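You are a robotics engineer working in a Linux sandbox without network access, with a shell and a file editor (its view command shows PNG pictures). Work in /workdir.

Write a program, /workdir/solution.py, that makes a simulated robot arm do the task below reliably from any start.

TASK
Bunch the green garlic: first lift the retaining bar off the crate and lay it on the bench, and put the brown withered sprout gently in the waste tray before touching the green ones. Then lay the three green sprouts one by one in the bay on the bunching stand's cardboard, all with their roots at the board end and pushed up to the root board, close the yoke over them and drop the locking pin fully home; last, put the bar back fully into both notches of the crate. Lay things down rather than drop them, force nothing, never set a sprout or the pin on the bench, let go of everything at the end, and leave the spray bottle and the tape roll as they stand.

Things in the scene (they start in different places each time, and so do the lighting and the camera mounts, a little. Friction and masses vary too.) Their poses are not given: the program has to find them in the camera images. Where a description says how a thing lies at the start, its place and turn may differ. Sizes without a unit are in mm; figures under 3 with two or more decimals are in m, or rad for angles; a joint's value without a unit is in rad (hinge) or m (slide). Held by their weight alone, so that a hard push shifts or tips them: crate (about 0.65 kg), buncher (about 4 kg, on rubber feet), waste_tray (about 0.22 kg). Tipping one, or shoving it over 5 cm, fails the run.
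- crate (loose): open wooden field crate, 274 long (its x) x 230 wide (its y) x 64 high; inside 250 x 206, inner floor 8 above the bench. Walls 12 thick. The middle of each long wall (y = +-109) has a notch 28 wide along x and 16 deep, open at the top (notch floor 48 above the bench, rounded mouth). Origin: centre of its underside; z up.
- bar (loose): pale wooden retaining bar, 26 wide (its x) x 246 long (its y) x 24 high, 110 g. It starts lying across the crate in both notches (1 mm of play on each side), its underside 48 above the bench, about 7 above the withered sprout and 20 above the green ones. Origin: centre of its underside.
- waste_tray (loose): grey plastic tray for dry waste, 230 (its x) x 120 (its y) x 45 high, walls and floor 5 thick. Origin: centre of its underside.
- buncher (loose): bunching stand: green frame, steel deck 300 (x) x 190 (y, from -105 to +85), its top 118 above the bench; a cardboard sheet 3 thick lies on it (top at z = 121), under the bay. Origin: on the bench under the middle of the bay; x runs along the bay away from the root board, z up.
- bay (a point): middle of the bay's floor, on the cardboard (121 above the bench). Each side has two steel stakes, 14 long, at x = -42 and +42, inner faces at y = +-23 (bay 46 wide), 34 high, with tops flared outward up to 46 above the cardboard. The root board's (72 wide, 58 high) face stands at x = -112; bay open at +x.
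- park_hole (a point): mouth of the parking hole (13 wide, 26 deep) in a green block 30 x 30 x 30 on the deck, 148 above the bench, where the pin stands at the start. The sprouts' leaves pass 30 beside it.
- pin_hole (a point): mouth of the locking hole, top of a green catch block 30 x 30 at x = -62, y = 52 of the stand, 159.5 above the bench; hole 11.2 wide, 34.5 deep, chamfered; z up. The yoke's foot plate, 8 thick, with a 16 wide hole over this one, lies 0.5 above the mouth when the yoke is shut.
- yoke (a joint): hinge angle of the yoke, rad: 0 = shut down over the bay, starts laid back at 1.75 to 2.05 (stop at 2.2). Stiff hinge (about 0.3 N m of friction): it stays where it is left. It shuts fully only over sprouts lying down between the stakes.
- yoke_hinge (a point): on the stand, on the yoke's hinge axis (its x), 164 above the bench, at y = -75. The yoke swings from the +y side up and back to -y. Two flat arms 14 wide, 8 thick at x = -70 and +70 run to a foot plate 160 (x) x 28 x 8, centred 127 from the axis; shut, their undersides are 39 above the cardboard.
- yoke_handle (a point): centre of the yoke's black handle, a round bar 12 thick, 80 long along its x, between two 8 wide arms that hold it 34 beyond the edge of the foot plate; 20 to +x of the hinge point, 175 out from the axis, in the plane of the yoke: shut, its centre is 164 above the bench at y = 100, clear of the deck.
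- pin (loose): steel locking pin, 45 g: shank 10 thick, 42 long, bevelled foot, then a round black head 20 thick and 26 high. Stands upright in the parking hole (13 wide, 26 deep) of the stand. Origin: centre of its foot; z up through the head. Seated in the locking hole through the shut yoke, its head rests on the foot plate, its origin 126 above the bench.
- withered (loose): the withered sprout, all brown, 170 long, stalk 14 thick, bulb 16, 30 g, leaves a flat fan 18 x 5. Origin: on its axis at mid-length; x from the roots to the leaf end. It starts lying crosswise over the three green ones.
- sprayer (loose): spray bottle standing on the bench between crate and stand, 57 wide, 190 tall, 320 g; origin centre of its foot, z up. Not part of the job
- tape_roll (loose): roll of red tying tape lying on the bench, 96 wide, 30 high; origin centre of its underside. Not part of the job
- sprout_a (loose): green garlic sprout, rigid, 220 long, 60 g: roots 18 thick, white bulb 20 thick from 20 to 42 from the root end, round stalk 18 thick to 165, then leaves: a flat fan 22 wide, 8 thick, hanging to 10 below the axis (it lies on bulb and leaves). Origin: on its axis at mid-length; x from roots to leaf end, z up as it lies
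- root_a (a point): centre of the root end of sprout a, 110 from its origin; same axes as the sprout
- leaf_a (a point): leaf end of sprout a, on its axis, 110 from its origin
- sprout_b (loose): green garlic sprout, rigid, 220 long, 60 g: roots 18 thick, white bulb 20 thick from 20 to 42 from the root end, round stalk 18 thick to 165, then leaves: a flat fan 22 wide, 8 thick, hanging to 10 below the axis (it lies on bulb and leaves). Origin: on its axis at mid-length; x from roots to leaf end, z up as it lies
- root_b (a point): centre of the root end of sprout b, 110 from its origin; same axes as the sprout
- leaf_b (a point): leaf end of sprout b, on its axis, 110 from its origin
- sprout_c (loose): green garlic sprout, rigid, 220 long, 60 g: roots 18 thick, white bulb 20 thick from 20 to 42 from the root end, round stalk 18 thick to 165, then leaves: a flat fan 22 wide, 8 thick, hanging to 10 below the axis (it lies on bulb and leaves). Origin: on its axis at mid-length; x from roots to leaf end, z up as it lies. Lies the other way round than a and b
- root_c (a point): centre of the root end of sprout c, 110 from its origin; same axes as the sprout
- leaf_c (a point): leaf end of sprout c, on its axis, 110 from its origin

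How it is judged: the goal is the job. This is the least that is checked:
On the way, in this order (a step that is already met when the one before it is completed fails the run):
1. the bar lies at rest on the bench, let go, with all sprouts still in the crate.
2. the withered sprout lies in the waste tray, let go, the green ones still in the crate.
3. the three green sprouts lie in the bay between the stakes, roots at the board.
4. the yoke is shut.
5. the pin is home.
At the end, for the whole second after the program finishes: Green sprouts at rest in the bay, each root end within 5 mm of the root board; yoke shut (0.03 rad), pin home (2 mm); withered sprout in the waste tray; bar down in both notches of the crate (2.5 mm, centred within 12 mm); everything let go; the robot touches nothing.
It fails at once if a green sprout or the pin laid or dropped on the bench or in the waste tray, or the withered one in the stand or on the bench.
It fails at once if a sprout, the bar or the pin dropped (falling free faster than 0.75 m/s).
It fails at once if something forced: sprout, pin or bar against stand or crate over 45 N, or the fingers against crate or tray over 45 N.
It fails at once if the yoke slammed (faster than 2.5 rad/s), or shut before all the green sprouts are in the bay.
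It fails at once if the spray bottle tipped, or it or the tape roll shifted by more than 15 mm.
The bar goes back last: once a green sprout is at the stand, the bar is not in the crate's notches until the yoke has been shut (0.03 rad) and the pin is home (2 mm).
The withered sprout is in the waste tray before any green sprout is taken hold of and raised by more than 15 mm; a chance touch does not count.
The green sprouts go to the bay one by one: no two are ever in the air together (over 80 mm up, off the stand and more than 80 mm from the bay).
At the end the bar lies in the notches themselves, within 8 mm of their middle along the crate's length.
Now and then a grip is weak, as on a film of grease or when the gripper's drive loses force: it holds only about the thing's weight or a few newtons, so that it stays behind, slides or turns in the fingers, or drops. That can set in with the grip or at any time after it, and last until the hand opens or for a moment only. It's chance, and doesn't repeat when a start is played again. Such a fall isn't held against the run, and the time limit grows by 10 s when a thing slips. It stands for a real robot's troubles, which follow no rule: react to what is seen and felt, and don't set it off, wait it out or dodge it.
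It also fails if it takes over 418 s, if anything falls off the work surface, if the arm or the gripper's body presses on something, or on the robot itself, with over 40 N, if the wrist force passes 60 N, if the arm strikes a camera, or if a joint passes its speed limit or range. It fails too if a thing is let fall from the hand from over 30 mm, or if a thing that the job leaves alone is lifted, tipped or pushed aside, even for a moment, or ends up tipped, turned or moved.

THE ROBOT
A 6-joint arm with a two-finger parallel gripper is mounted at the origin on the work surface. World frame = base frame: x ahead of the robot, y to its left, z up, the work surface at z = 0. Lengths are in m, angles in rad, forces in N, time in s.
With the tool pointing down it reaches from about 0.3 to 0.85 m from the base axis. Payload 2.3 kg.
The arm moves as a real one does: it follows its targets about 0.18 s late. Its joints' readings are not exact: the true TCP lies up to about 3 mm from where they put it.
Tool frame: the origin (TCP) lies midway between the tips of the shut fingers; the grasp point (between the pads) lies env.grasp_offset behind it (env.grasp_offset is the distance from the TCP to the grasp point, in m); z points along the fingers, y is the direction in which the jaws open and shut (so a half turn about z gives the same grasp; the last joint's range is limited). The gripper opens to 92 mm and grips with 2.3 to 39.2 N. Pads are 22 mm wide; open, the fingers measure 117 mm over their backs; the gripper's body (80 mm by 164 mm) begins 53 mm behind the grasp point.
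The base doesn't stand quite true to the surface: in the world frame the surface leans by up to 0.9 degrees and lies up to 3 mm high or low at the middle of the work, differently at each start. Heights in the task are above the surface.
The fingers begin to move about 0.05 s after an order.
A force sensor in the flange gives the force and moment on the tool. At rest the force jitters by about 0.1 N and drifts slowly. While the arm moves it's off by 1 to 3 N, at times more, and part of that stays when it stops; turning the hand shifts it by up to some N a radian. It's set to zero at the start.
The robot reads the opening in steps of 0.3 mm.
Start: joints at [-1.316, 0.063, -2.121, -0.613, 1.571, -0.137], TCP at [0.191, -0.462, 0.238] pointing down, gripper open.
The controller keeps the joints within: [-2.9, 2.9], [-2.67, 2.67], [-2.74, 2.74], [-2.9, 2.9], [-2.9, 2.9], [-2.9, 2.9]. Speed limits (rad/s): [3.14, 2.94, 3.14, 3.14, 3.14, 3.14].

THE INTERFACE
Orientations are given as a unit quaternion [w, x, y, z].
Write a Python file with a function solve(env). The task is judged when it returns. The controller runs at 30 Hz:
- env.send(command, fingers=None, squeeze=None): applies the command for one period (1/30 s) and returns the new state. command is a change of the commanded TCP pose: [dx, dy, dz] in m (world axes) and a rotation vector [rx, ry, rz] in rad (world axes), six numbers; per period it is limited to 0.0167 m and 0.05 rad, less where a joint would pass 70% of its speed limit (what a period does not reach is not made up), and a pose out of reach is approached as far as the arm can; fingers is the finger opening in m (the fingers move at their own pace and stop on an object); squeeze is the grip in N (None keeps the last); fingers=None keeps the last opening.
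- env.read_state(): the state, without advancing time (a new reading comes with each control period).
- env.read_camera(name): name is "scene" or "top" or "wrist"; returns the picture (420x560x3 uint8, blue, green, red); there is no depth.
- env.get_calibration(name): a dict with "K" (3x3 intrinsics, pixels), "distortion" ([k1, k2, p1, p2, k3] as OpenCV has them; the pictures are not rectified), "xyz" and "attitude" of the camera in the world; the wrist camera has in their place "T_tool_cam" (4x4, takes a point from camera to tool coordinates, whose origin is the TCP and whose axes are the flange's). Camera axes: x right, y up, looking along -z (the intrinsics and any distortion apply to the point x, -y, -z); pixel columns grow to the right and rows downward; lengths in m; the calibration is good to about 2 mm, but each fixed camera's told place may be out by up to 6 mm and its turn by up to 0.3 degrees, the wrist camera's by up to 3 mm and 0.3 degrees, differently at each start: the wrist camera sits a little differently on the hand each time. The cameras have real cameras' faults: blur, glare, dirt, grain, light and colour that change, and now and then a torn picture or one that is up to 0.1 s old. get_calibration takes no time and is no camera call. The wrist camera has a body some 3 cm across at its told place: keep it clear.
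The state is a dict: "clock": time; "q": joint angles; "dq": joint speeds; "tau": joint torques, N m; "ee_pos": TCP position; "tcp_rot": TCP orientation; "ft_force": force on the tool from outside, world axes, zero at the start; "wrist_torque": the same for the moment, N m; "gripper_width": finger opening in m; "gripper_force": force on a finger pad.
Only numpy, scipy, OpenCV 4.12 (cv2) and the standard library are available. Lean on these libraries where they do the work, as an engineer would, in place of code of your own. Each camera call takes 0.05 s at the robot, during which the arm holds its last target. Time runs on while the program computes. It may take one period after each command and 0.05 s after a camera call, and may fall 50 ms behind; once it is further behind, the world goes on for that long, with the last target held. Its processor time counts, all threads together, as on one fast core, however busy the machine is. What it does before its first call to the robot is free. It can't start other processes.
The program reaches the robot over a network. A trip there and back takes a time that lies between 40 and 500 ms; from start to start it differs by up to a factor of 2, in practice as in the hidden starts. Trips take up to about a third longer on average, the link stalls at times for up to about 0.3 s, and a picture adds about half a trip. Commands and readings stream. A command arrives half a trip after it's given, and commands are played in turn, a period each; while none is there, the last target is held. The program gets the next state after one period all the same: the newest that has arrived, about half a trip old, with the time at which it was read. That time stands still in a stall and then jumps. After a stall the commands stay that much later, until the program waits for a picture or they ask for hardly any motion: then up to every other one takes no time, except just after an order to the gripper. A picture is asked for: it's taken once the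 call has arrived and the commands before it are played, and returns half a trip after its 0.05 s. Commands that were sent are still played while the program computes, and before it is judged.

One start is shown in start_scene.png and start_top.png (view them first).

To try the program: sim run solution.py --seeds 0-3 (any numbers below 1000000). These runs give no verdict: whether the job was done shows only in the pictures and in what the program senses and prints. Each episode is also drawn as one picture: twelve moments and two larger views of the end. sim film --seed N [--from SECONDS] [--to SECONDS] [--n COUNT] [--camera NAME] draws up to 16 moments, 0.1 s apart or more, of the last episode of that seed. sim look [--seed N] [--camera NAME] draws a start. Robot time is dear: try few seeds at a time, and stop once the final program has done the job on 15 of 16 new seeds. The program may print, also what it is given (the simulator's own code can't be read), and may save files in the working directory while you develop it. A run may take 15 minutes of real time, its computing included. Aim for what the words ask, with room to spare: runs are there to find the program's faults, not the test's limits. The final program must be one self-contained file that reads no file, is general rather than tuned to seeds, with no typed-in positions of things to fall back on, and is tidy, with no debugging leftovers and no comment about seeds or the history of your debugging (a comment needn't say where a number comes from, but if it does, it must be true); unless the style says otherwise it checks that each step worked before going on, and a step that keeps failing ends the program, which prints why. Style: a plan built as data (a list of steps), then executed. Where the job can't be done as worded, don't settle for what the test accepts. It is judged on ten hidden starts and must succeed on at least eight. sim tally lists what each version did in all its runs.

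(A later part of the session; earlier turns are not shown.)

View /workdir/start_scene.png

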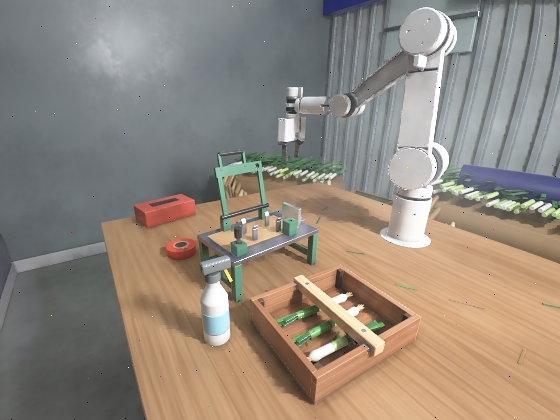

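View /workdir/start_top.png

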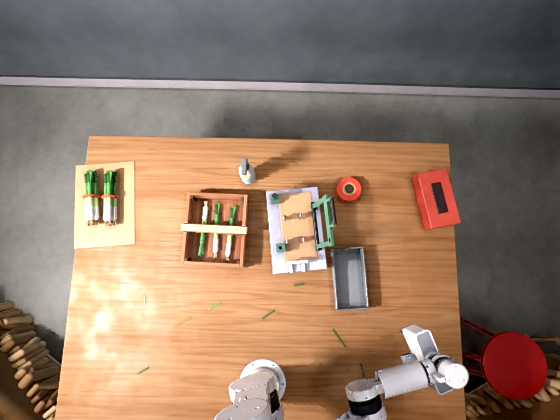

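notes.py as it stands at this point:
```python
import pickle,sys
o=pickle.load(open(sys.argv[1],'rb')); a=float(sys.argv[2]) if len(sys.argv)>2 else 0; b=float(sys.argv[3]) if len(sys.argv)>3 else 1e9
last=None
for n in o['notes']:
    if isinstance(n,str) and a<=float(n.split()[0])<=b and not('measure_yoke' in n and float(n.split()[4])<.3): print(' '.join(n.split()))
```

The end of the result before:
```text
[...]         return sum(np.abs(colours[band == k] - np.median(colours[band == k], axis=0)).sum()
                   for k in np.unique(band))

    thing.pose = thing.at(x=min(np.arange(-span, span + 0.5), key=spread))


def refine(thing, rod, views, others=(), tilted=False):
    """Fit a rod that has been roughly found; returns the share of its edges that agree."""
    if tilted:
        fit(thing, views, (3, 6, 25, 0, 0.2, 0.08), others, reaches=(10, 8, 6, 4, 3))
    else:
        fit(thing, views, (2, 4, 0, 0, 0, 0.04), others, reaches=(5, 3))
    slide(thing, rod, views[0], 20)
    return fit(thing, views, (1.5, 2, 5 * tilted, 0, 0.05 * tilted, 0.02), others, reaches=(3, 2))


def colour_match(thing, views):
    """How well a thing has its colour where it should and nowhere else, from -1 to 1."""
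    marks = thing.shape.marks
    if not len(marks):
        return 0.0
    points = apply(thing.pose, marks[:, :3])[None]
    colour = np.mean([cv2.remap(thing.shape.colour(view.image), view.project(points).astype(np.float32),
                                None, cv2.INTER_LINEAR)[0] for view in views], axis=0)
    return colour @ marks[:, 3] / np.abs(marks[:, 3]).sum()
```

```bash
cd /workdir && python3 - <<'E'
import re,ast
s=open('solution.py').read(); t=ast.parse(s)
names=set()
for n in ast.walk(t):
    if isinstance(n,(ast.FunctionDef,ast.ClassDef)): names.add(n.name)
    if isinstance(n,ast.Name) and isinstance(n.ctx,ast.Store): names.add(n.id)
    if isinstance(n,ast.Attribute) and isinstance(n.ctx,ast.Store): names.add(n.attr)
    if isinstance(n,ast.arg): names.add(n.arg)
print([n for n in names if len(re.findall(r'\b'+n+r'\b',s))<2])
E
time sim run solution.py --seeds 100-103
```

```text
['solve', 'wrap']
seed 100: ran (304.77 s, 3.9 s of it while the program computed)
  peaks (forces smoothed over 0.04 s; joint_speed as a share of its limit): {'wrist_N': 12.97, 'joint_speed': 0.48}
  printed:
       7.1 s  done: find the stand, crate, tray and bottle
      34.8 s  done: measure the stand
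      51.2 s  done: measure the crate
      73.4 s  done: lay the bar on the bench
     101.5 s  done: put the withered sprout in the tray
     135.5 s  done: lay the first green sprout
     169.1 s  done: lay the second green sprout
     204.8 s  done: lay the third green sprout
     229.9 s  done: shut the yoke
     265.0 s  done: put the pin home
     303.1 s  done: put the bar back
    The job is done.
seed 101: ran (338.08 s, 4.93 s of it while the program computed)
  peaks (forces smoothed over 0.04 s; joint_speed as a share of its limit): {'wrist_N': 17.6, 'joint_speed': 0.46}
  printed:
       6.6 s  done: find the stand, crate, tray and bottle
      34.0 s  done: measure the stand
      49.5 s  done: measure the crate
      69.4 s  done: lay the bar on the bench
      95.4 s  done: put the withered sprout in the tray
     108.7 s  lay the first green sprout, try 1: the grip has gone weak
     152.9 s  done: lay the first green sprout
     183.3 s  done: lay the second green sprout
     235.2 s  done: lay the third green sprout
     258.4 s  done: shut the yoke
     267.7 s  put the pin home, try 1: the grip is weak
     302.4 s  done: put the pin home
     336.6 s  done: put the bar back
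    The job is done.
seed 102: ran (180.8 s, 12.32 s of it while the program computed)
  peaks (forces smoothed over 0.04 s; joint_speed as a share of its limit): {'wrist_N': 15.27, 'joint_speed': 0.47}
  printed:
       6.3 s  done: find the stand, crate, tray and bottle
      30.7 s  done: measure the stand
      44.9 s  done: measure the crate
      62.9 s  done: lay the bar on the bench
      70.7 s  put the withered sprout in the tray, try 1: it slipped out of the fingers
     105.8 s  put the withered sprout in the tray, try 2: the withered sprout is not in the tray
     127.7 s  put the withered sprout in the tray, try 3: the withered sprout is not in the tray
     155.2 s  put the withered sprout in the tray, try 4: the fingers closed to 6 mm, not 14 mm
     177.6 s  put the withered sprout in the tray, try 5: the withered sprout is not in the tray
    Stopped: could not put the withered sprout in the tray: the withered sprout is not in the tray
seed 103: ran (311.99 s, 4.63 s of it while the program computed)
  peaks (forces smoothed over 0.04 s; joint_speed as a share of its limit): {'wrist_N': 15.21, 'joint_speed': 0.45}
  printed:
       6.7 s  done: find the stand, crate, tray and bottle
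      33.1 s  done: measure the stand
      49.2 s  done: measure the crate
      69.2 s  done: lay the bar on the bench
      96.1 s  done: put the withered sprout in the tray
     108.2 s  lay the first green sprout, try 1: the grip has gone weak
     153.9 s  done: lay the first green sprout
     185.0 s  done: lay the second green sprout
     220.1 s  done: lay the third green sprout
     243.7 s  done: shut the yoke
     275.9 s  done: put the pin home
     310.5 s  done: put the bar back
    The job is done.
seed 100 drawn, picture: /workdir/pics/film_25_100.png
seed 101 drawn, picture: /workdir/pics/film_25_101.png
seed 102 drawn, picture: /workdir/pics/film_25_102.png
seed 103 drawn, picture: /workdir/pics/film_25_103.png
4 run

real	5m54.011s
user	0m0.027s
sys	0m0.008s
```

View /workdir/pics/film_25_102.png

View /workdir/pics/film_25_101.png

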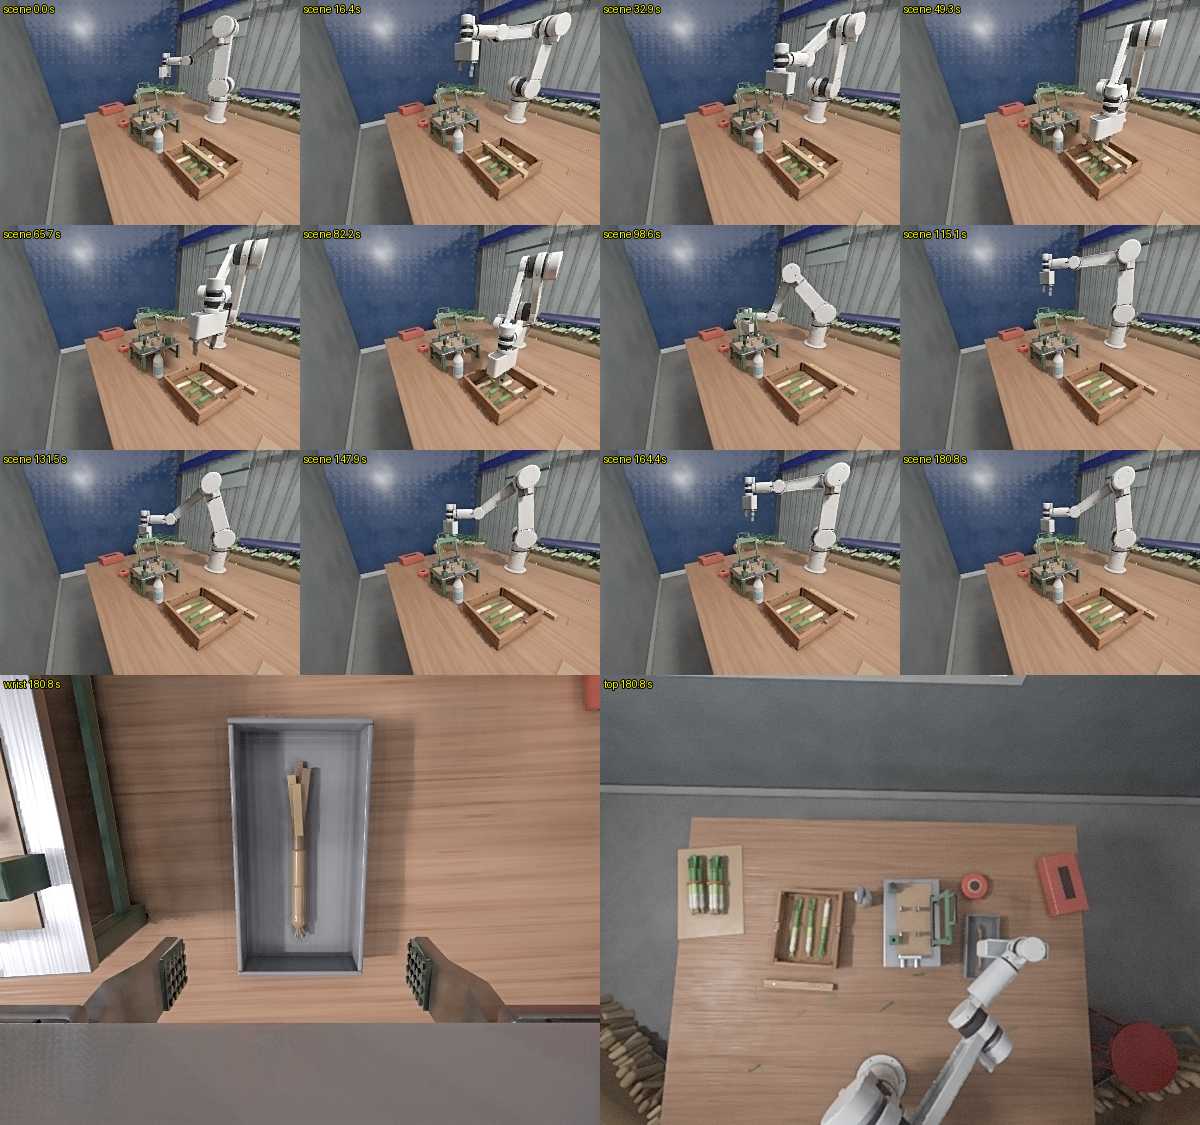

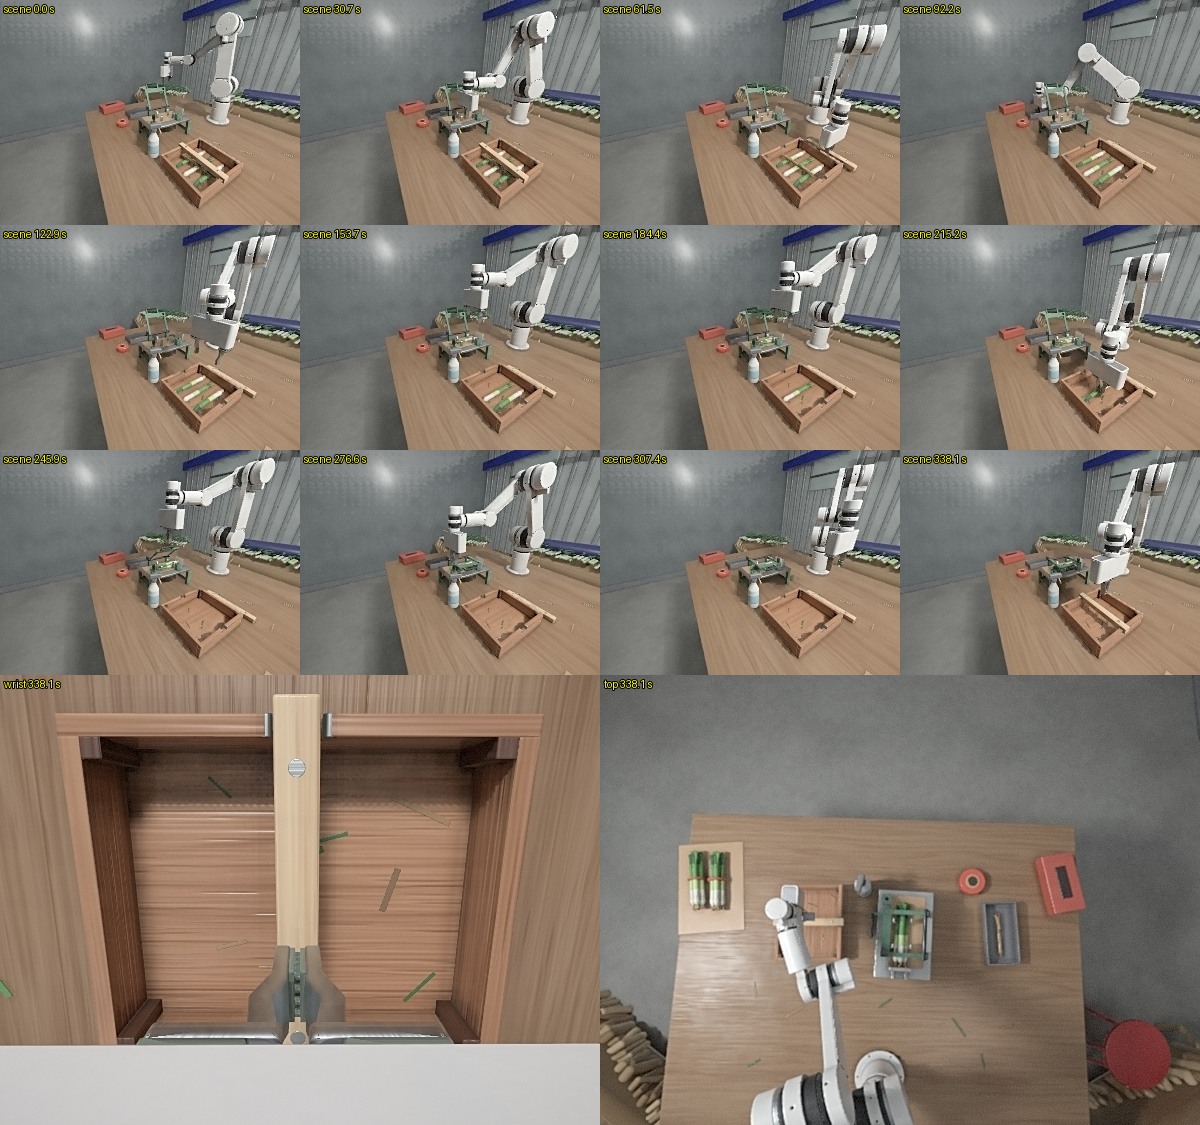

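```bash
cd /workdir && ls -la d/*.pkl; cat wrap.py wrap2.py views.py
```

```bash
cd /workdir && sim film --seed 102 --from 66 --to 156 --n 16 --camera wrist
```

```text
-rw-r--r-- 1 agent agent  6352608 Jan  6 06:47 d/p0_862.pkl
-rw-r--r-- 1 agent agent 11003371 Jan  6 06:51 d/q41245_0.pkl
-rw-r--r-- 1 agent agent 31033481 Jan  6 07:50 d/r_2391_0.pkl
-rw-r--r-- 1 agent agent 19146379 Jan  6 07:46 d/r_2784_0.pkl
-rw-r--r-- 1 agent agent 15133466 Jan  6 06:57 d/r_2895_0.pkl
-rw-r--r-- 1 agent agent  1568994 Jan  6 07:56 d/r_2895_1.pkl
-rw-r--r-- 1 agent agent 33570615 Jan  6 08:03 d/r_2895_2.pkl
-rw-r--r-- 1 agent agent 27232415 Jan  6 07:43 d/r_2946_0.pkl
-rw-r--r-- 1 agent agent 15139967 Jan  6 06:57 d/r_3020_0.pkl
-rw-r--r-- 1 agent agent 30710769 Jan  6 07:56 d/r_3647_0.pkl
-rw-r--r-- 1 agent agent 20352887 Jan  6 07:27 d/r_4391_0.pkl
-rw-r--r-- 1 agent agent 25013504 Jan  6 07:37 d/r_4391_1.pkl
-rw-r--r-- 1 agent agent 28483316 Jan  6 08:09 d/r_4391_2.pkl
-rw-r--r-- 1 agent agent 12652164 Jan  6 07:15 d/r_6180_0.pkl
-rw-r--r-- 1 agent agent 26799531 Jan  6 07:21 d/r_6180_1.pkl
-rw-r--r-- 1 agent agent 27238819 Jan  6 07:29 d/r_7808_0.pkl
-rw-r--r-- 1 agent agent 15164198 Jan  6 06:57 d/r_9059_0.pkl
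-rw-r--r-- 1 agent agent  2342960 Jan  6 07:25 d/r_9350_0.pkl
-rw-r--r-- 1 agent agent 27267234 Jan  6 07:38 d/r_9350_1.pkl

import pickle as _pk, os as _os, traceback as _tb, zlib as _z
_solve=solve
class _Env:
    def __init__(s,e): s.e=e; s.log=[]; s.views=[]; s.grasp_offset=e.grasp_offset
    def get_calibration(s,n): return s.e.get_calibration(n)
    def read_state(s): return s.e.read_state()
    def read_camera(s,n): return s.e.read_camera(n)
    def send(s,c,**k):
        st=s.e.send(c,**k); s.log.append((np.array(c),k,st)); return st
def solve(env):
    e=_Env(env); old=View.__init__; rec=[]
    def init(self,camera,picture,carrier=np.eye(4),opening=None):
        old(self,camera,picture,carrier,opening)
        rec.append(dict(t=e.log[-1][2]['clock'] if e.log else 0,pic=np.asarray(picture).astype(np.uint8),carrier=carrier,opening=opening,mount=camera.mount.copy(),fx=camera.K[0,0]))
    View.__init__=init
    cal={n:env.get_calibration(n) for n in ('scene','top','wrist')}
    globals()['NOTES']=[]
    try: _solve(e)
    except Exception: print(_tb.format_exc())
    finally:
        View.__init__=old
        fin=None
        key='%04d'%(_z.crc32(cal['top']['xyz'].tobytes())%10000)
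        name='d/r_%s_%d.pkl'%(key,len([f for f in _os.listdir('d') if f.startswith('r_'+key)]))
        print('LOG',name)
        _pk.dump(dict(cal=cal,log=e.log,views=rec,fin=fin,notes=NOTES),open(name,'wb'))

import sys as _sys
def _show(T): return np.r_[T[:3,3]*1000,Rotation.from_matrix(T[:3,:3]).as_euler('xyz',True)].round(1)
np.set_printoptions(suppress=True,linewidth=200)
_J=[]; VERB=True
def _note(*a):
    NOTES.append('%.1f '%_J[0].robot.state['clock']+' '.join(str(x) for x in a))
_ji=Job.__init__
def _i(s,env): _ji(s,env); _J[:]=[s]
Job.__init__=_i
_names={id(v):k for k,v in dict(stand=STAND,yoke=YOKE,lock=LOCK,pin=PIN,crate=CRATE,bcrate=BARRED_CRATE,tray=TRAY,bar=BAR.shape,wit=WITHERED.shape,green=GREEN.shape).items()}
_fit=fit
def fit(thing,views,*a,**k):
    T0=thing.pose; m0=views[0].camera.mount; r=_fit(thing,views,*a,**k); who=_sys._getframe(1).f_code.co_name
    if who not in('refine',): _note('fit',who,_names[id(thing.shape)],'%.2f'%r,_show(thing.pose),'d',_show(np.linalg.inv(T0)@thing.pose),*( ['mount',_show(np.linalg.inv(m0)@views[0].camera.mount)] if k.get('calibrate') else []))
    NOTES.append((_J[0].robot.state['clock'],who,_names[id(thing.shape)],thing.pose,r))
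    return r
_ref=refine
def refine(thing,rod,views,*a,**k):
    T0=thing.pose; r=_ref(thing,rod,views,*a,**k); _note('refine',_sys._getframe(1).f_code.co_name,rod.name,'%.2f'%r,_show(thing.pose),'d',_show(np.linalg.inv(T0)@thing.pose)); return r
_se=search
def search(view,shape,*a,**k):
    r=_se(view,shape,*a,**k); _note('search',_names[id(shape)],[round(float(s),2) for s,_ in r]); return r
_feel=Robot.feel
def _f(s,d,dist,*a,**k):
    p=s.pose[:3,3]; r=_feel(s,d,dist,*a,**k); j=_J[0]
    _note('feel',_sys._getframe(1).f_code.co_name,r,'went %.1f of %.1f'%((s.pose[:3,3]-p)@d*1000,dist),'stand',local(j.stand.pose,s.pose[:3,3]).round(1),'crate',local(j.crate.pose,s.pose[:3,3]).round(1)); return r
Robot.feel=_f
_cl=Robot.close
def _c(s,w,q):
    _cl(s,w,q); _note('close %.1f'%(s.width*1000),'q6 %.2f est %.2f'%(s.state['q'][5],wrist_angle(s.pose)))
Robot.close=_c
from dev import *
o,cams,V=loadr(sys.argv[1]); SH=dict(stand=STAND,yoke=YOKE,lock=LOCK,pin=PIN,crate=CRATE,bcrate=BARRED_CRATE,tray=TRAY,bar=BAR.shape,wit=WITHERED.shape,green=GREEN.shape)
I=[]
for t in map(float,sys.argv[2:]):
    v=min(V,key=lambda v:abs(v.t-t)); v.camera.mount=v.m
    N=[n for n in o['notes'] if not isinstance(n,str) and abs(n[0]-v.t)<.05]
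    th=[Thing(SH[k],max((n for n in N if n[2]==k),key=lambda n:n[4])[3]) for k in {n[2] for n in N}]
    im=draw(v,th,2)[:700]; cv2.putText(im,'%.1f'%v.t,(10,30),0,1,(0,255,255),2); I.append(im)
cv2.imwrite('d/w.png',mosaic(I,2))
```

```text
picture: /workdir/pics/part_4_102.png
```

View /workdir/pics/part_4_102.png

```bash
cd /workdir && cat dev.py; for f in d/r_*.pkl; do echo $f; python3 notes.py $f 2>/dev/null | grep -i -E "withered|wit " | head -8; done
```

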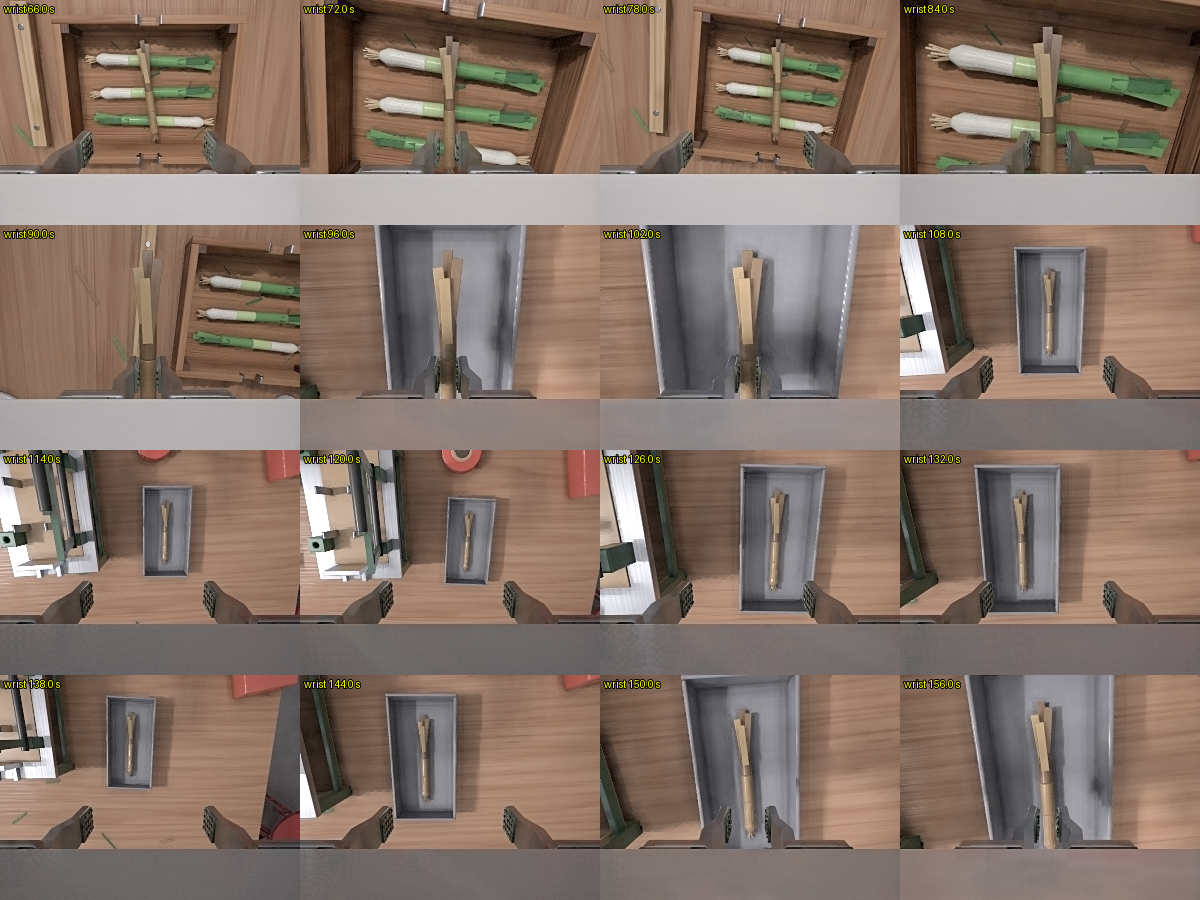

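```text
import pickle,glob,time,sys
exec(''.join(open(f).read() for f in sorted(glob.glob('/workdir/src/[abc]_*.py'))))
def load(f):
    o=pickle.load(open(f,'rb')); cams={n:Camera(c) for n,c in o['cal'].items()}
    V=[View(cams[n],im,quat_pose(s['ee_pos'],s['tcp_rot']),s['gripper_width']) if n=='wrist' else View(cams[n],im) for n,im,s in o['views']]
    return o,cams,V
def draw(v,things,f=2,occl=True):
    im=cv2.resize(np.clip(v.image[...,:3]*170,0,255).astype(np.uint8),None,fx=f,fy=f,interpolation=cv2.INTER_CUBIC)
    for t in things:
        p,_=t.shape.outline(local(t.pose,v.pose[:3,3])*MM); p=apply(t.pose,p)
        if not len(p): continue
        if occl: p=p[v.sees(p,things)]
        for u in v.project(p): cv2.circle(im,tuple(np.round((u+.5)*f-.5).astype(int)),1,(255,0,0),-1)
    return im
def mosaic(I,n):
    I=list(I)+[I[0]*0]*(-len(I)%n)
    return np.vstack([np.hstack(I[i:i+n]) for i in range(0,len(I),n)])
def show(T): return np.r_[T[:3,3]*1000,Rotation.from_matrix(T[:3,:3]).as_euler('xyz',True)].round(2)
np.set_printoptions(suppress=True,linewidth=150)
def loadr(f):
    o=pickle.load(open(f,'rb')); cams={n:Camera(c) for n,c in o['cal'].items()}
    V=[]
    for v in o['views']:
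        n=[k for k in cams if cams[k].K[0,0]==v['fx']][0]
        w=View(cams[n],v['pic'],v['carrier'],v['opening']); w.t=v['t']; w.name=n; w.pic=v['pic']; w.m=v['mount']; V.append(w)
    return o,cams,V
def P(*a): return pose(np.array(a[:3])*MM,Rotation.from_euler('xyz',a[3:],True).as_rotvec())
d/r_2391_0.pkl
65.7 search wit [0.43, 0.21]
65.7 refine look_at withered sprout 0.71 [578.3 232.9 37.4 0. -0.2 86.6] d [ 0.5 0.5 -0. 0. 0. -0.2]
65.7 refine look_at withered sprout 0.46 [590.2 242.2 37.5 0. 0.2 -88.5] d [16.7 -0.1 0. 0. 0. -2.2]
77.7 search wit [0.41, 0.21]
77.7 refine likeliest withered sprout 0.70 [578.2 234.2 39. 0. -0.8 86.6] d [-0.8 0.2 1.5 -0. -0.6 -0. ]
77.7 refine likeliest withered sprout 0.32 [565.3 229. 38.9 -0.1 -8.6 100.8] d [11.6 -0. 1.5 -0. -8.4 0.5]
77.7 refine likeliest withered sprout 0.69 [578.2 234.2 39. 0. -0.7 86.5] d [ 1.2 0.2 1.6 0. -0.5 -0. ]
77.7 refine likeliest withered sprout 0.60 [579.2 235.4 44.9 0.2 -8.6 85.5] d [ 3.7 -0.7 7. -0. 0.2 -1.1]
d/r_2784_0.pkl
93.0 search wit [0.41, 0.19]
93.0 refine look_at withered sprout 0.73 [567.7 236.4 37.3 0.1 -0.2 91.4] d [-0.9 -0.9 -0. 0. 0. 0.4]
93.0 refine look_at withered sprout 0.34 [578.1 276.1 37.4 0.2 -0.1 76.9] d [ 5.2 0.8 0. -0. 0. -0.4]
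110.6 search wit [0.44, 0.34, 0.31, 0.3, 0.28]
110.6 search wit [0.43, 0.3, 0.3, 0.3, 0.29]
110.6 search wit [0.36, 0.3, 0.29, 0.28, 0.28]
110.6 search wit [0.44, 0.41, 0.33, 0.32, 0.3]
110.6 search wit [0.44, 0.41, 0.31, 0.31, 0.3]
d/r_2895_0.pkl
d/r_2895_1.pkl
d/r_2895_2.pkl
67.3 search wit [0.47, 0.21]
67.3 refine look_at withered sprout 0.69 [565.2 243.7 39.3 -0.2 -0.4 77.9] d [ 0.5 -0.3 0. 0. 0. 0.9]
67.3 refine look_at withered sprout 0.47 [581.5 272. 39.5 0.2 0.4 -96.8] d [-2.8 1.1 -0. 0. 0. -0.7]
81.9 fit <genexpr> wit 0.77 [ 516.4 -385.1 63.2 0.4 -2.2 -3.9] d [ 0.4 1. 0.7 -0. -2. 0. ]
91.3 search wit [0.43, 0.32]
91.3 refine look_at withered sprout 0.67 [ 516.4 -385.7 12.4 0.4 -0.2 -3.9] d [0.4 0.3 0. 0. 0. 0. ]
91.3 refine look_at withered sprout 0.49 [ 523. -400. 12.4 -0.4 0.2 174.4] d [-0.5 0. 0. -0. 0. 0.6]
d/r_2946_0.pkl
70.5 search wit [0.41, 0.26]
70.5 refine look_at withered sprout 0.70 [553.4 240.2 36.7 -0.4 -0.1 81.8] d [-0.4 0.5 0. 0. 0. 0.2]
70.5 refine look_at withered sprout 0.47 [539.3 236.6 36.6 -0.4 -0.1 82.2] d [18.5 1.4 0. 0. 0. 0.6]
85.0 fit <genexpr> wit 0.78 [ 476. -341.9 65.7 0. -1.3 3.6] d [-1. 0.4 1. 0. -1. -0.1]
94.8 search wit [0.29, 0.19]
94.8 refine look_at withered sprout 0.58 [ 477.6 -342.1 14.7 0. -0.3 3.7] d [ 0.6 0.1 0. -0. 0. 0. ]
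94.8 refine look_at withered sprout 0.29 [ 488.9 -351.9 14.8 -0. 0.3 -173.9] d [-5.3 0.1 0. 0. 0. 0. ]
d/r_3020_0.pkl
d/r_3647_0.pkl
68.2 search wit [0.32, 0.2]
68.2 refine look_at withered sprout 0.62 [568.1 238.9 38.3 0.3 -0.2 86.5] d [-0.3 0.5 -0. 0. 0. 0.6]
68.2 refine look_at withered sprout 0.49 [580.3 264.8 38.3 -0.3 0.2 -88.6] d [ 1. 0.4 -0. 0. 0. 1. ]
82.3 fit <genexpr> wit 0.69 [ 460.2 -400.2 66.9 0.2 -4. 5.7] d [-0.4 0.2 0.8 0. -4.1 -0.1]
91.2 search wit [0.34, 0.29]
91.2 refine look_at withered sprout 0.56 [ 460.4 -400.4 16. 0.2 0.2 5.8] d [-0.2 0.4 0. 0. 0. -0.1]
91.2 refine look_at withered sprout 0.33 [ 456.4 -412.1 16. 0.2 0.2 5.3] d [ 9.6 1.1 0. 0. 0. -0.6]
d/r_4391_0.pkl
101.0 search wit [0.46, 0.21]
101.0 refine look_at withered sprout 0.69 [577.8 207.3 32.9 -0.4 -0.2 93.2] d [-0.7 -0.5 0. 0. 0. 0. ]
101.0 refine look_at withered sprout 0.38 [590.3 202.2 33. 0.4 0.2 -83.1] d [13.5 -0.7 -0. 0. 0. -0.9]
116.1 fit <genexpr> wit 0.67 [ 606.7 -367.2 61.7 16.3 -3.5 -1. ] d [-0.1 0.8 1. 0. -3.3 -0.1]
140.4 search wit [0.52, 0.43, 0.42, 0.42, 0.41, 0.4]
140.4 search wit [0.52, 0.44, 0.44, 0.42, 0.42, 0.41]
140.4 search wit [0.51, 0.51, 0.48, 0.44, 0.43, 0.41]
140.4 refine best withered sprout 0.42 [ 511.6 -291.2 58.2 0.1 14.7 176.1] d [-13.8 2.5 47.3 0.1 14.7 0.8]
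d/r_4391_1.pkl
70.9 search wit [0.45, 0.2]
70.9 refine look_at withered sprout 0.68 [578.2 207.6 32.9 -0.4 -0.2 93.2] d [-0.4 0.5 0. 0. 0. 0. ]
70.9 refine look_at withered sprout 0.35 [567.4 236.1 33. 0.4 0.3 -93.9] d [ 1.9 -0.3 0. 0. 0. -0.3]
85.4 fit <genexpr> wit 0.66 [ 490.9 -362.5 60.3 8.3 -2.3 -0.2] d [-0.8 0.9 0.4 0. -2.1 -0.1]
96.2 search wit [0.24, 0.18]
96.2 refine look_at withered sprout 0.60 [ 491.3 -364.8 9.7 0.2 -0.3 -0.5] d [-0.4 -1.5 0. 0. 0. 1.6]
96.2 refine look_at withered sprout 0.36 [ 507.7 -374.8 9.7 -0.2 0.3 -173. ] d [-4. 0. 0. -0. 0. 0.]
d/r_4391_2.pkl
73.1 search wit [0.45, 0.2]
73.1 refine look_at withered sprout 0.69 [578.3 207.6 32.9 -0.4 -0.2 93.4] d [-0.5 0.4 0. -0. 0. 0.2]
73.1 refine look_at withered sprout 0.36 [567.5 236.1 33. 0.4 0.3 -93.7] d [ 1.9 -0.1 0. 0. 0. -0.1]
87.7 fit <genexpr> wit 0.66 [ 490.9 -362.6 60.2 8.3 -2.4 -0.2] d [-0.7 0.8 0.4 0. -2.1 -0.1]
99.0 search wit [0.24, 0.18]
99.0 refine look_at withered sprout 0.56 [ 489.7 -364.8 9.6 0.3 -0.3 -0.7] d [11.6 0.5 0. 0. 0. 1.4]
99.0 refine look_at withered sprout 0.34 [ 507.4 -374.6 9.7 -0.2 0.3 -172.8] d [-3.8 -0.2 0. 0. 0. 0.1]
d/r_6180_0.pkl
64.4 search wit [0.38, 0.24]
64.4 refine look_at withered sprout 0.63 [530.1 225.2 39.6 0. -0.3 77.6] d [ 4.8 -0.3 0. 0. 0. 1.2]
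64.4 refine look_at withered sprout 0.36 [ 537.2 194.9 39.4 0. 0.3 -101.3] d [-2.7 0.8 0. 0. 0. 0.1]
73.7 fit check_hold wit 0.70 [528.6 219. 119.5 -0. -3.9 77.6] d [-0.4 0.2 -0.1 -0. -3.6 0. ]
92.0 search wit [0.26, 0.18]
92.0 refine look_at withered sprout 0.63 [ 441.3 -332. 14.9 0.3 -0. -9. ] d [ 0.8 0.5 0. 0. 0. -0.2]
92.0 refine look_at withered sprout 0.37 [ 422.6 -339.3 14.9 0.3 -0. -8. ] d [-3.1 -0.5 0. 0. 0. 0.9]
d/r_6180_1.pkl
64.3 search wit [0.4, 0.25]
64.3 refine look_at withered sprout 0.78 [530.6 226.4 39.6 -0. -0.3 77. ] d [0. 0.3 0. 0. 0. 0.6]
64.3 refine look_at withered sprout 0.44 [544.8 237.4 39.7 0. 0.3 -98.5] d [11.3 0.5 0. 0. 0. -1.7]
79.7 fit <genexpr> wit 0.78 [ 452.3 -332.6 65.8 8.3 -2. -9.2] d [-0.4 0.4 0.8 0. -2. -0.1]
89.7 search wit [0.26, 0.17]
89.7 refine look_at withered sprout 0.52 [ 453. -333.5 14.9 0.3 -0. -8.2] d [ 0.6 -0.7 -0. 0. 0. 0.6]
89.7 refine look_at withered sprout 0.41 [ 442.9 -342. 14.9 0.3 -0. -8.3] d [ 5.4 -0. 0. 0. 0. 0.5]
d/r_7808_0.pkl
62.3 search wit [0.42, 0.25]
62.3 refine look_at withered sprout 0.52 [552.4 210.9 35.2 -0.2 -0. -83.3] d [-0.7 0.4 0. 0. 0. 0.7]
62.3 refine look_at withered sprout 0.41 [538.2 227.7 35.2 -0.2 -0. -82.5] d [14.1 0. 0. 0. 0. 1.5]
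76.7 fit <genexpr> wit 0.61 [ 504.6 -337.2 64.9 0. 0.7 -179.5] d [ 0.6 -0.2 0.1 -0. 0.9 -0. ]
85.6 search wit [0.39, 0.26]
85.6 refine look_at withered sprout 0.64 [ 513.1 -336.9 14.7 -0. 0.2 -0.2] d [ 0.4 0.5 0. 0. 0. -0.7]
85.6 refine look_at withered sprout 0.43 [ 525.5 -348.3 14.7 0. -0.2 -176.2] d [-2.2 0.7 0. 0. 0. -1.3]
d/r_9059_0.pkl
d/r_9350_0.pkl
d/r_9350_1.pkl
70.8 search wit [0.36, 0.21]
70.8 refine look_at withered sprout 0.72 [546.9 213. 36.5 -0.1 -0.4 89.9] d [-0.2 0.8 0. 0. 0. -1. ]
70.8 refine look_at withered sprout 0.44 [558. 223.5 36.6 0.1 0.4 -85.3] d [14.6 0.4 0. 0. 0. -0.8]
85.3 fit <genexpr> wit 0.78 [ 388.2 -337.1 62.3 0.4 -1.7 -6.5] d [-0.7 0.5 1.4 0. -1.7 -0.1]
95.5 search wit [0.3, 0.2]
95.5 refine look_at withered sprout 0.61 [ 389. -337.7 10.9 0.4 -0. -6.6] d [ 0.3 0. 0. 0. 0. -0.3]
95.5 refine look_at withered sprout 0.33 [ 391. -351.7 10.8 -0.4 0. 171.6] d [-2.2 0. 0. 0. 0. 0.2]
```

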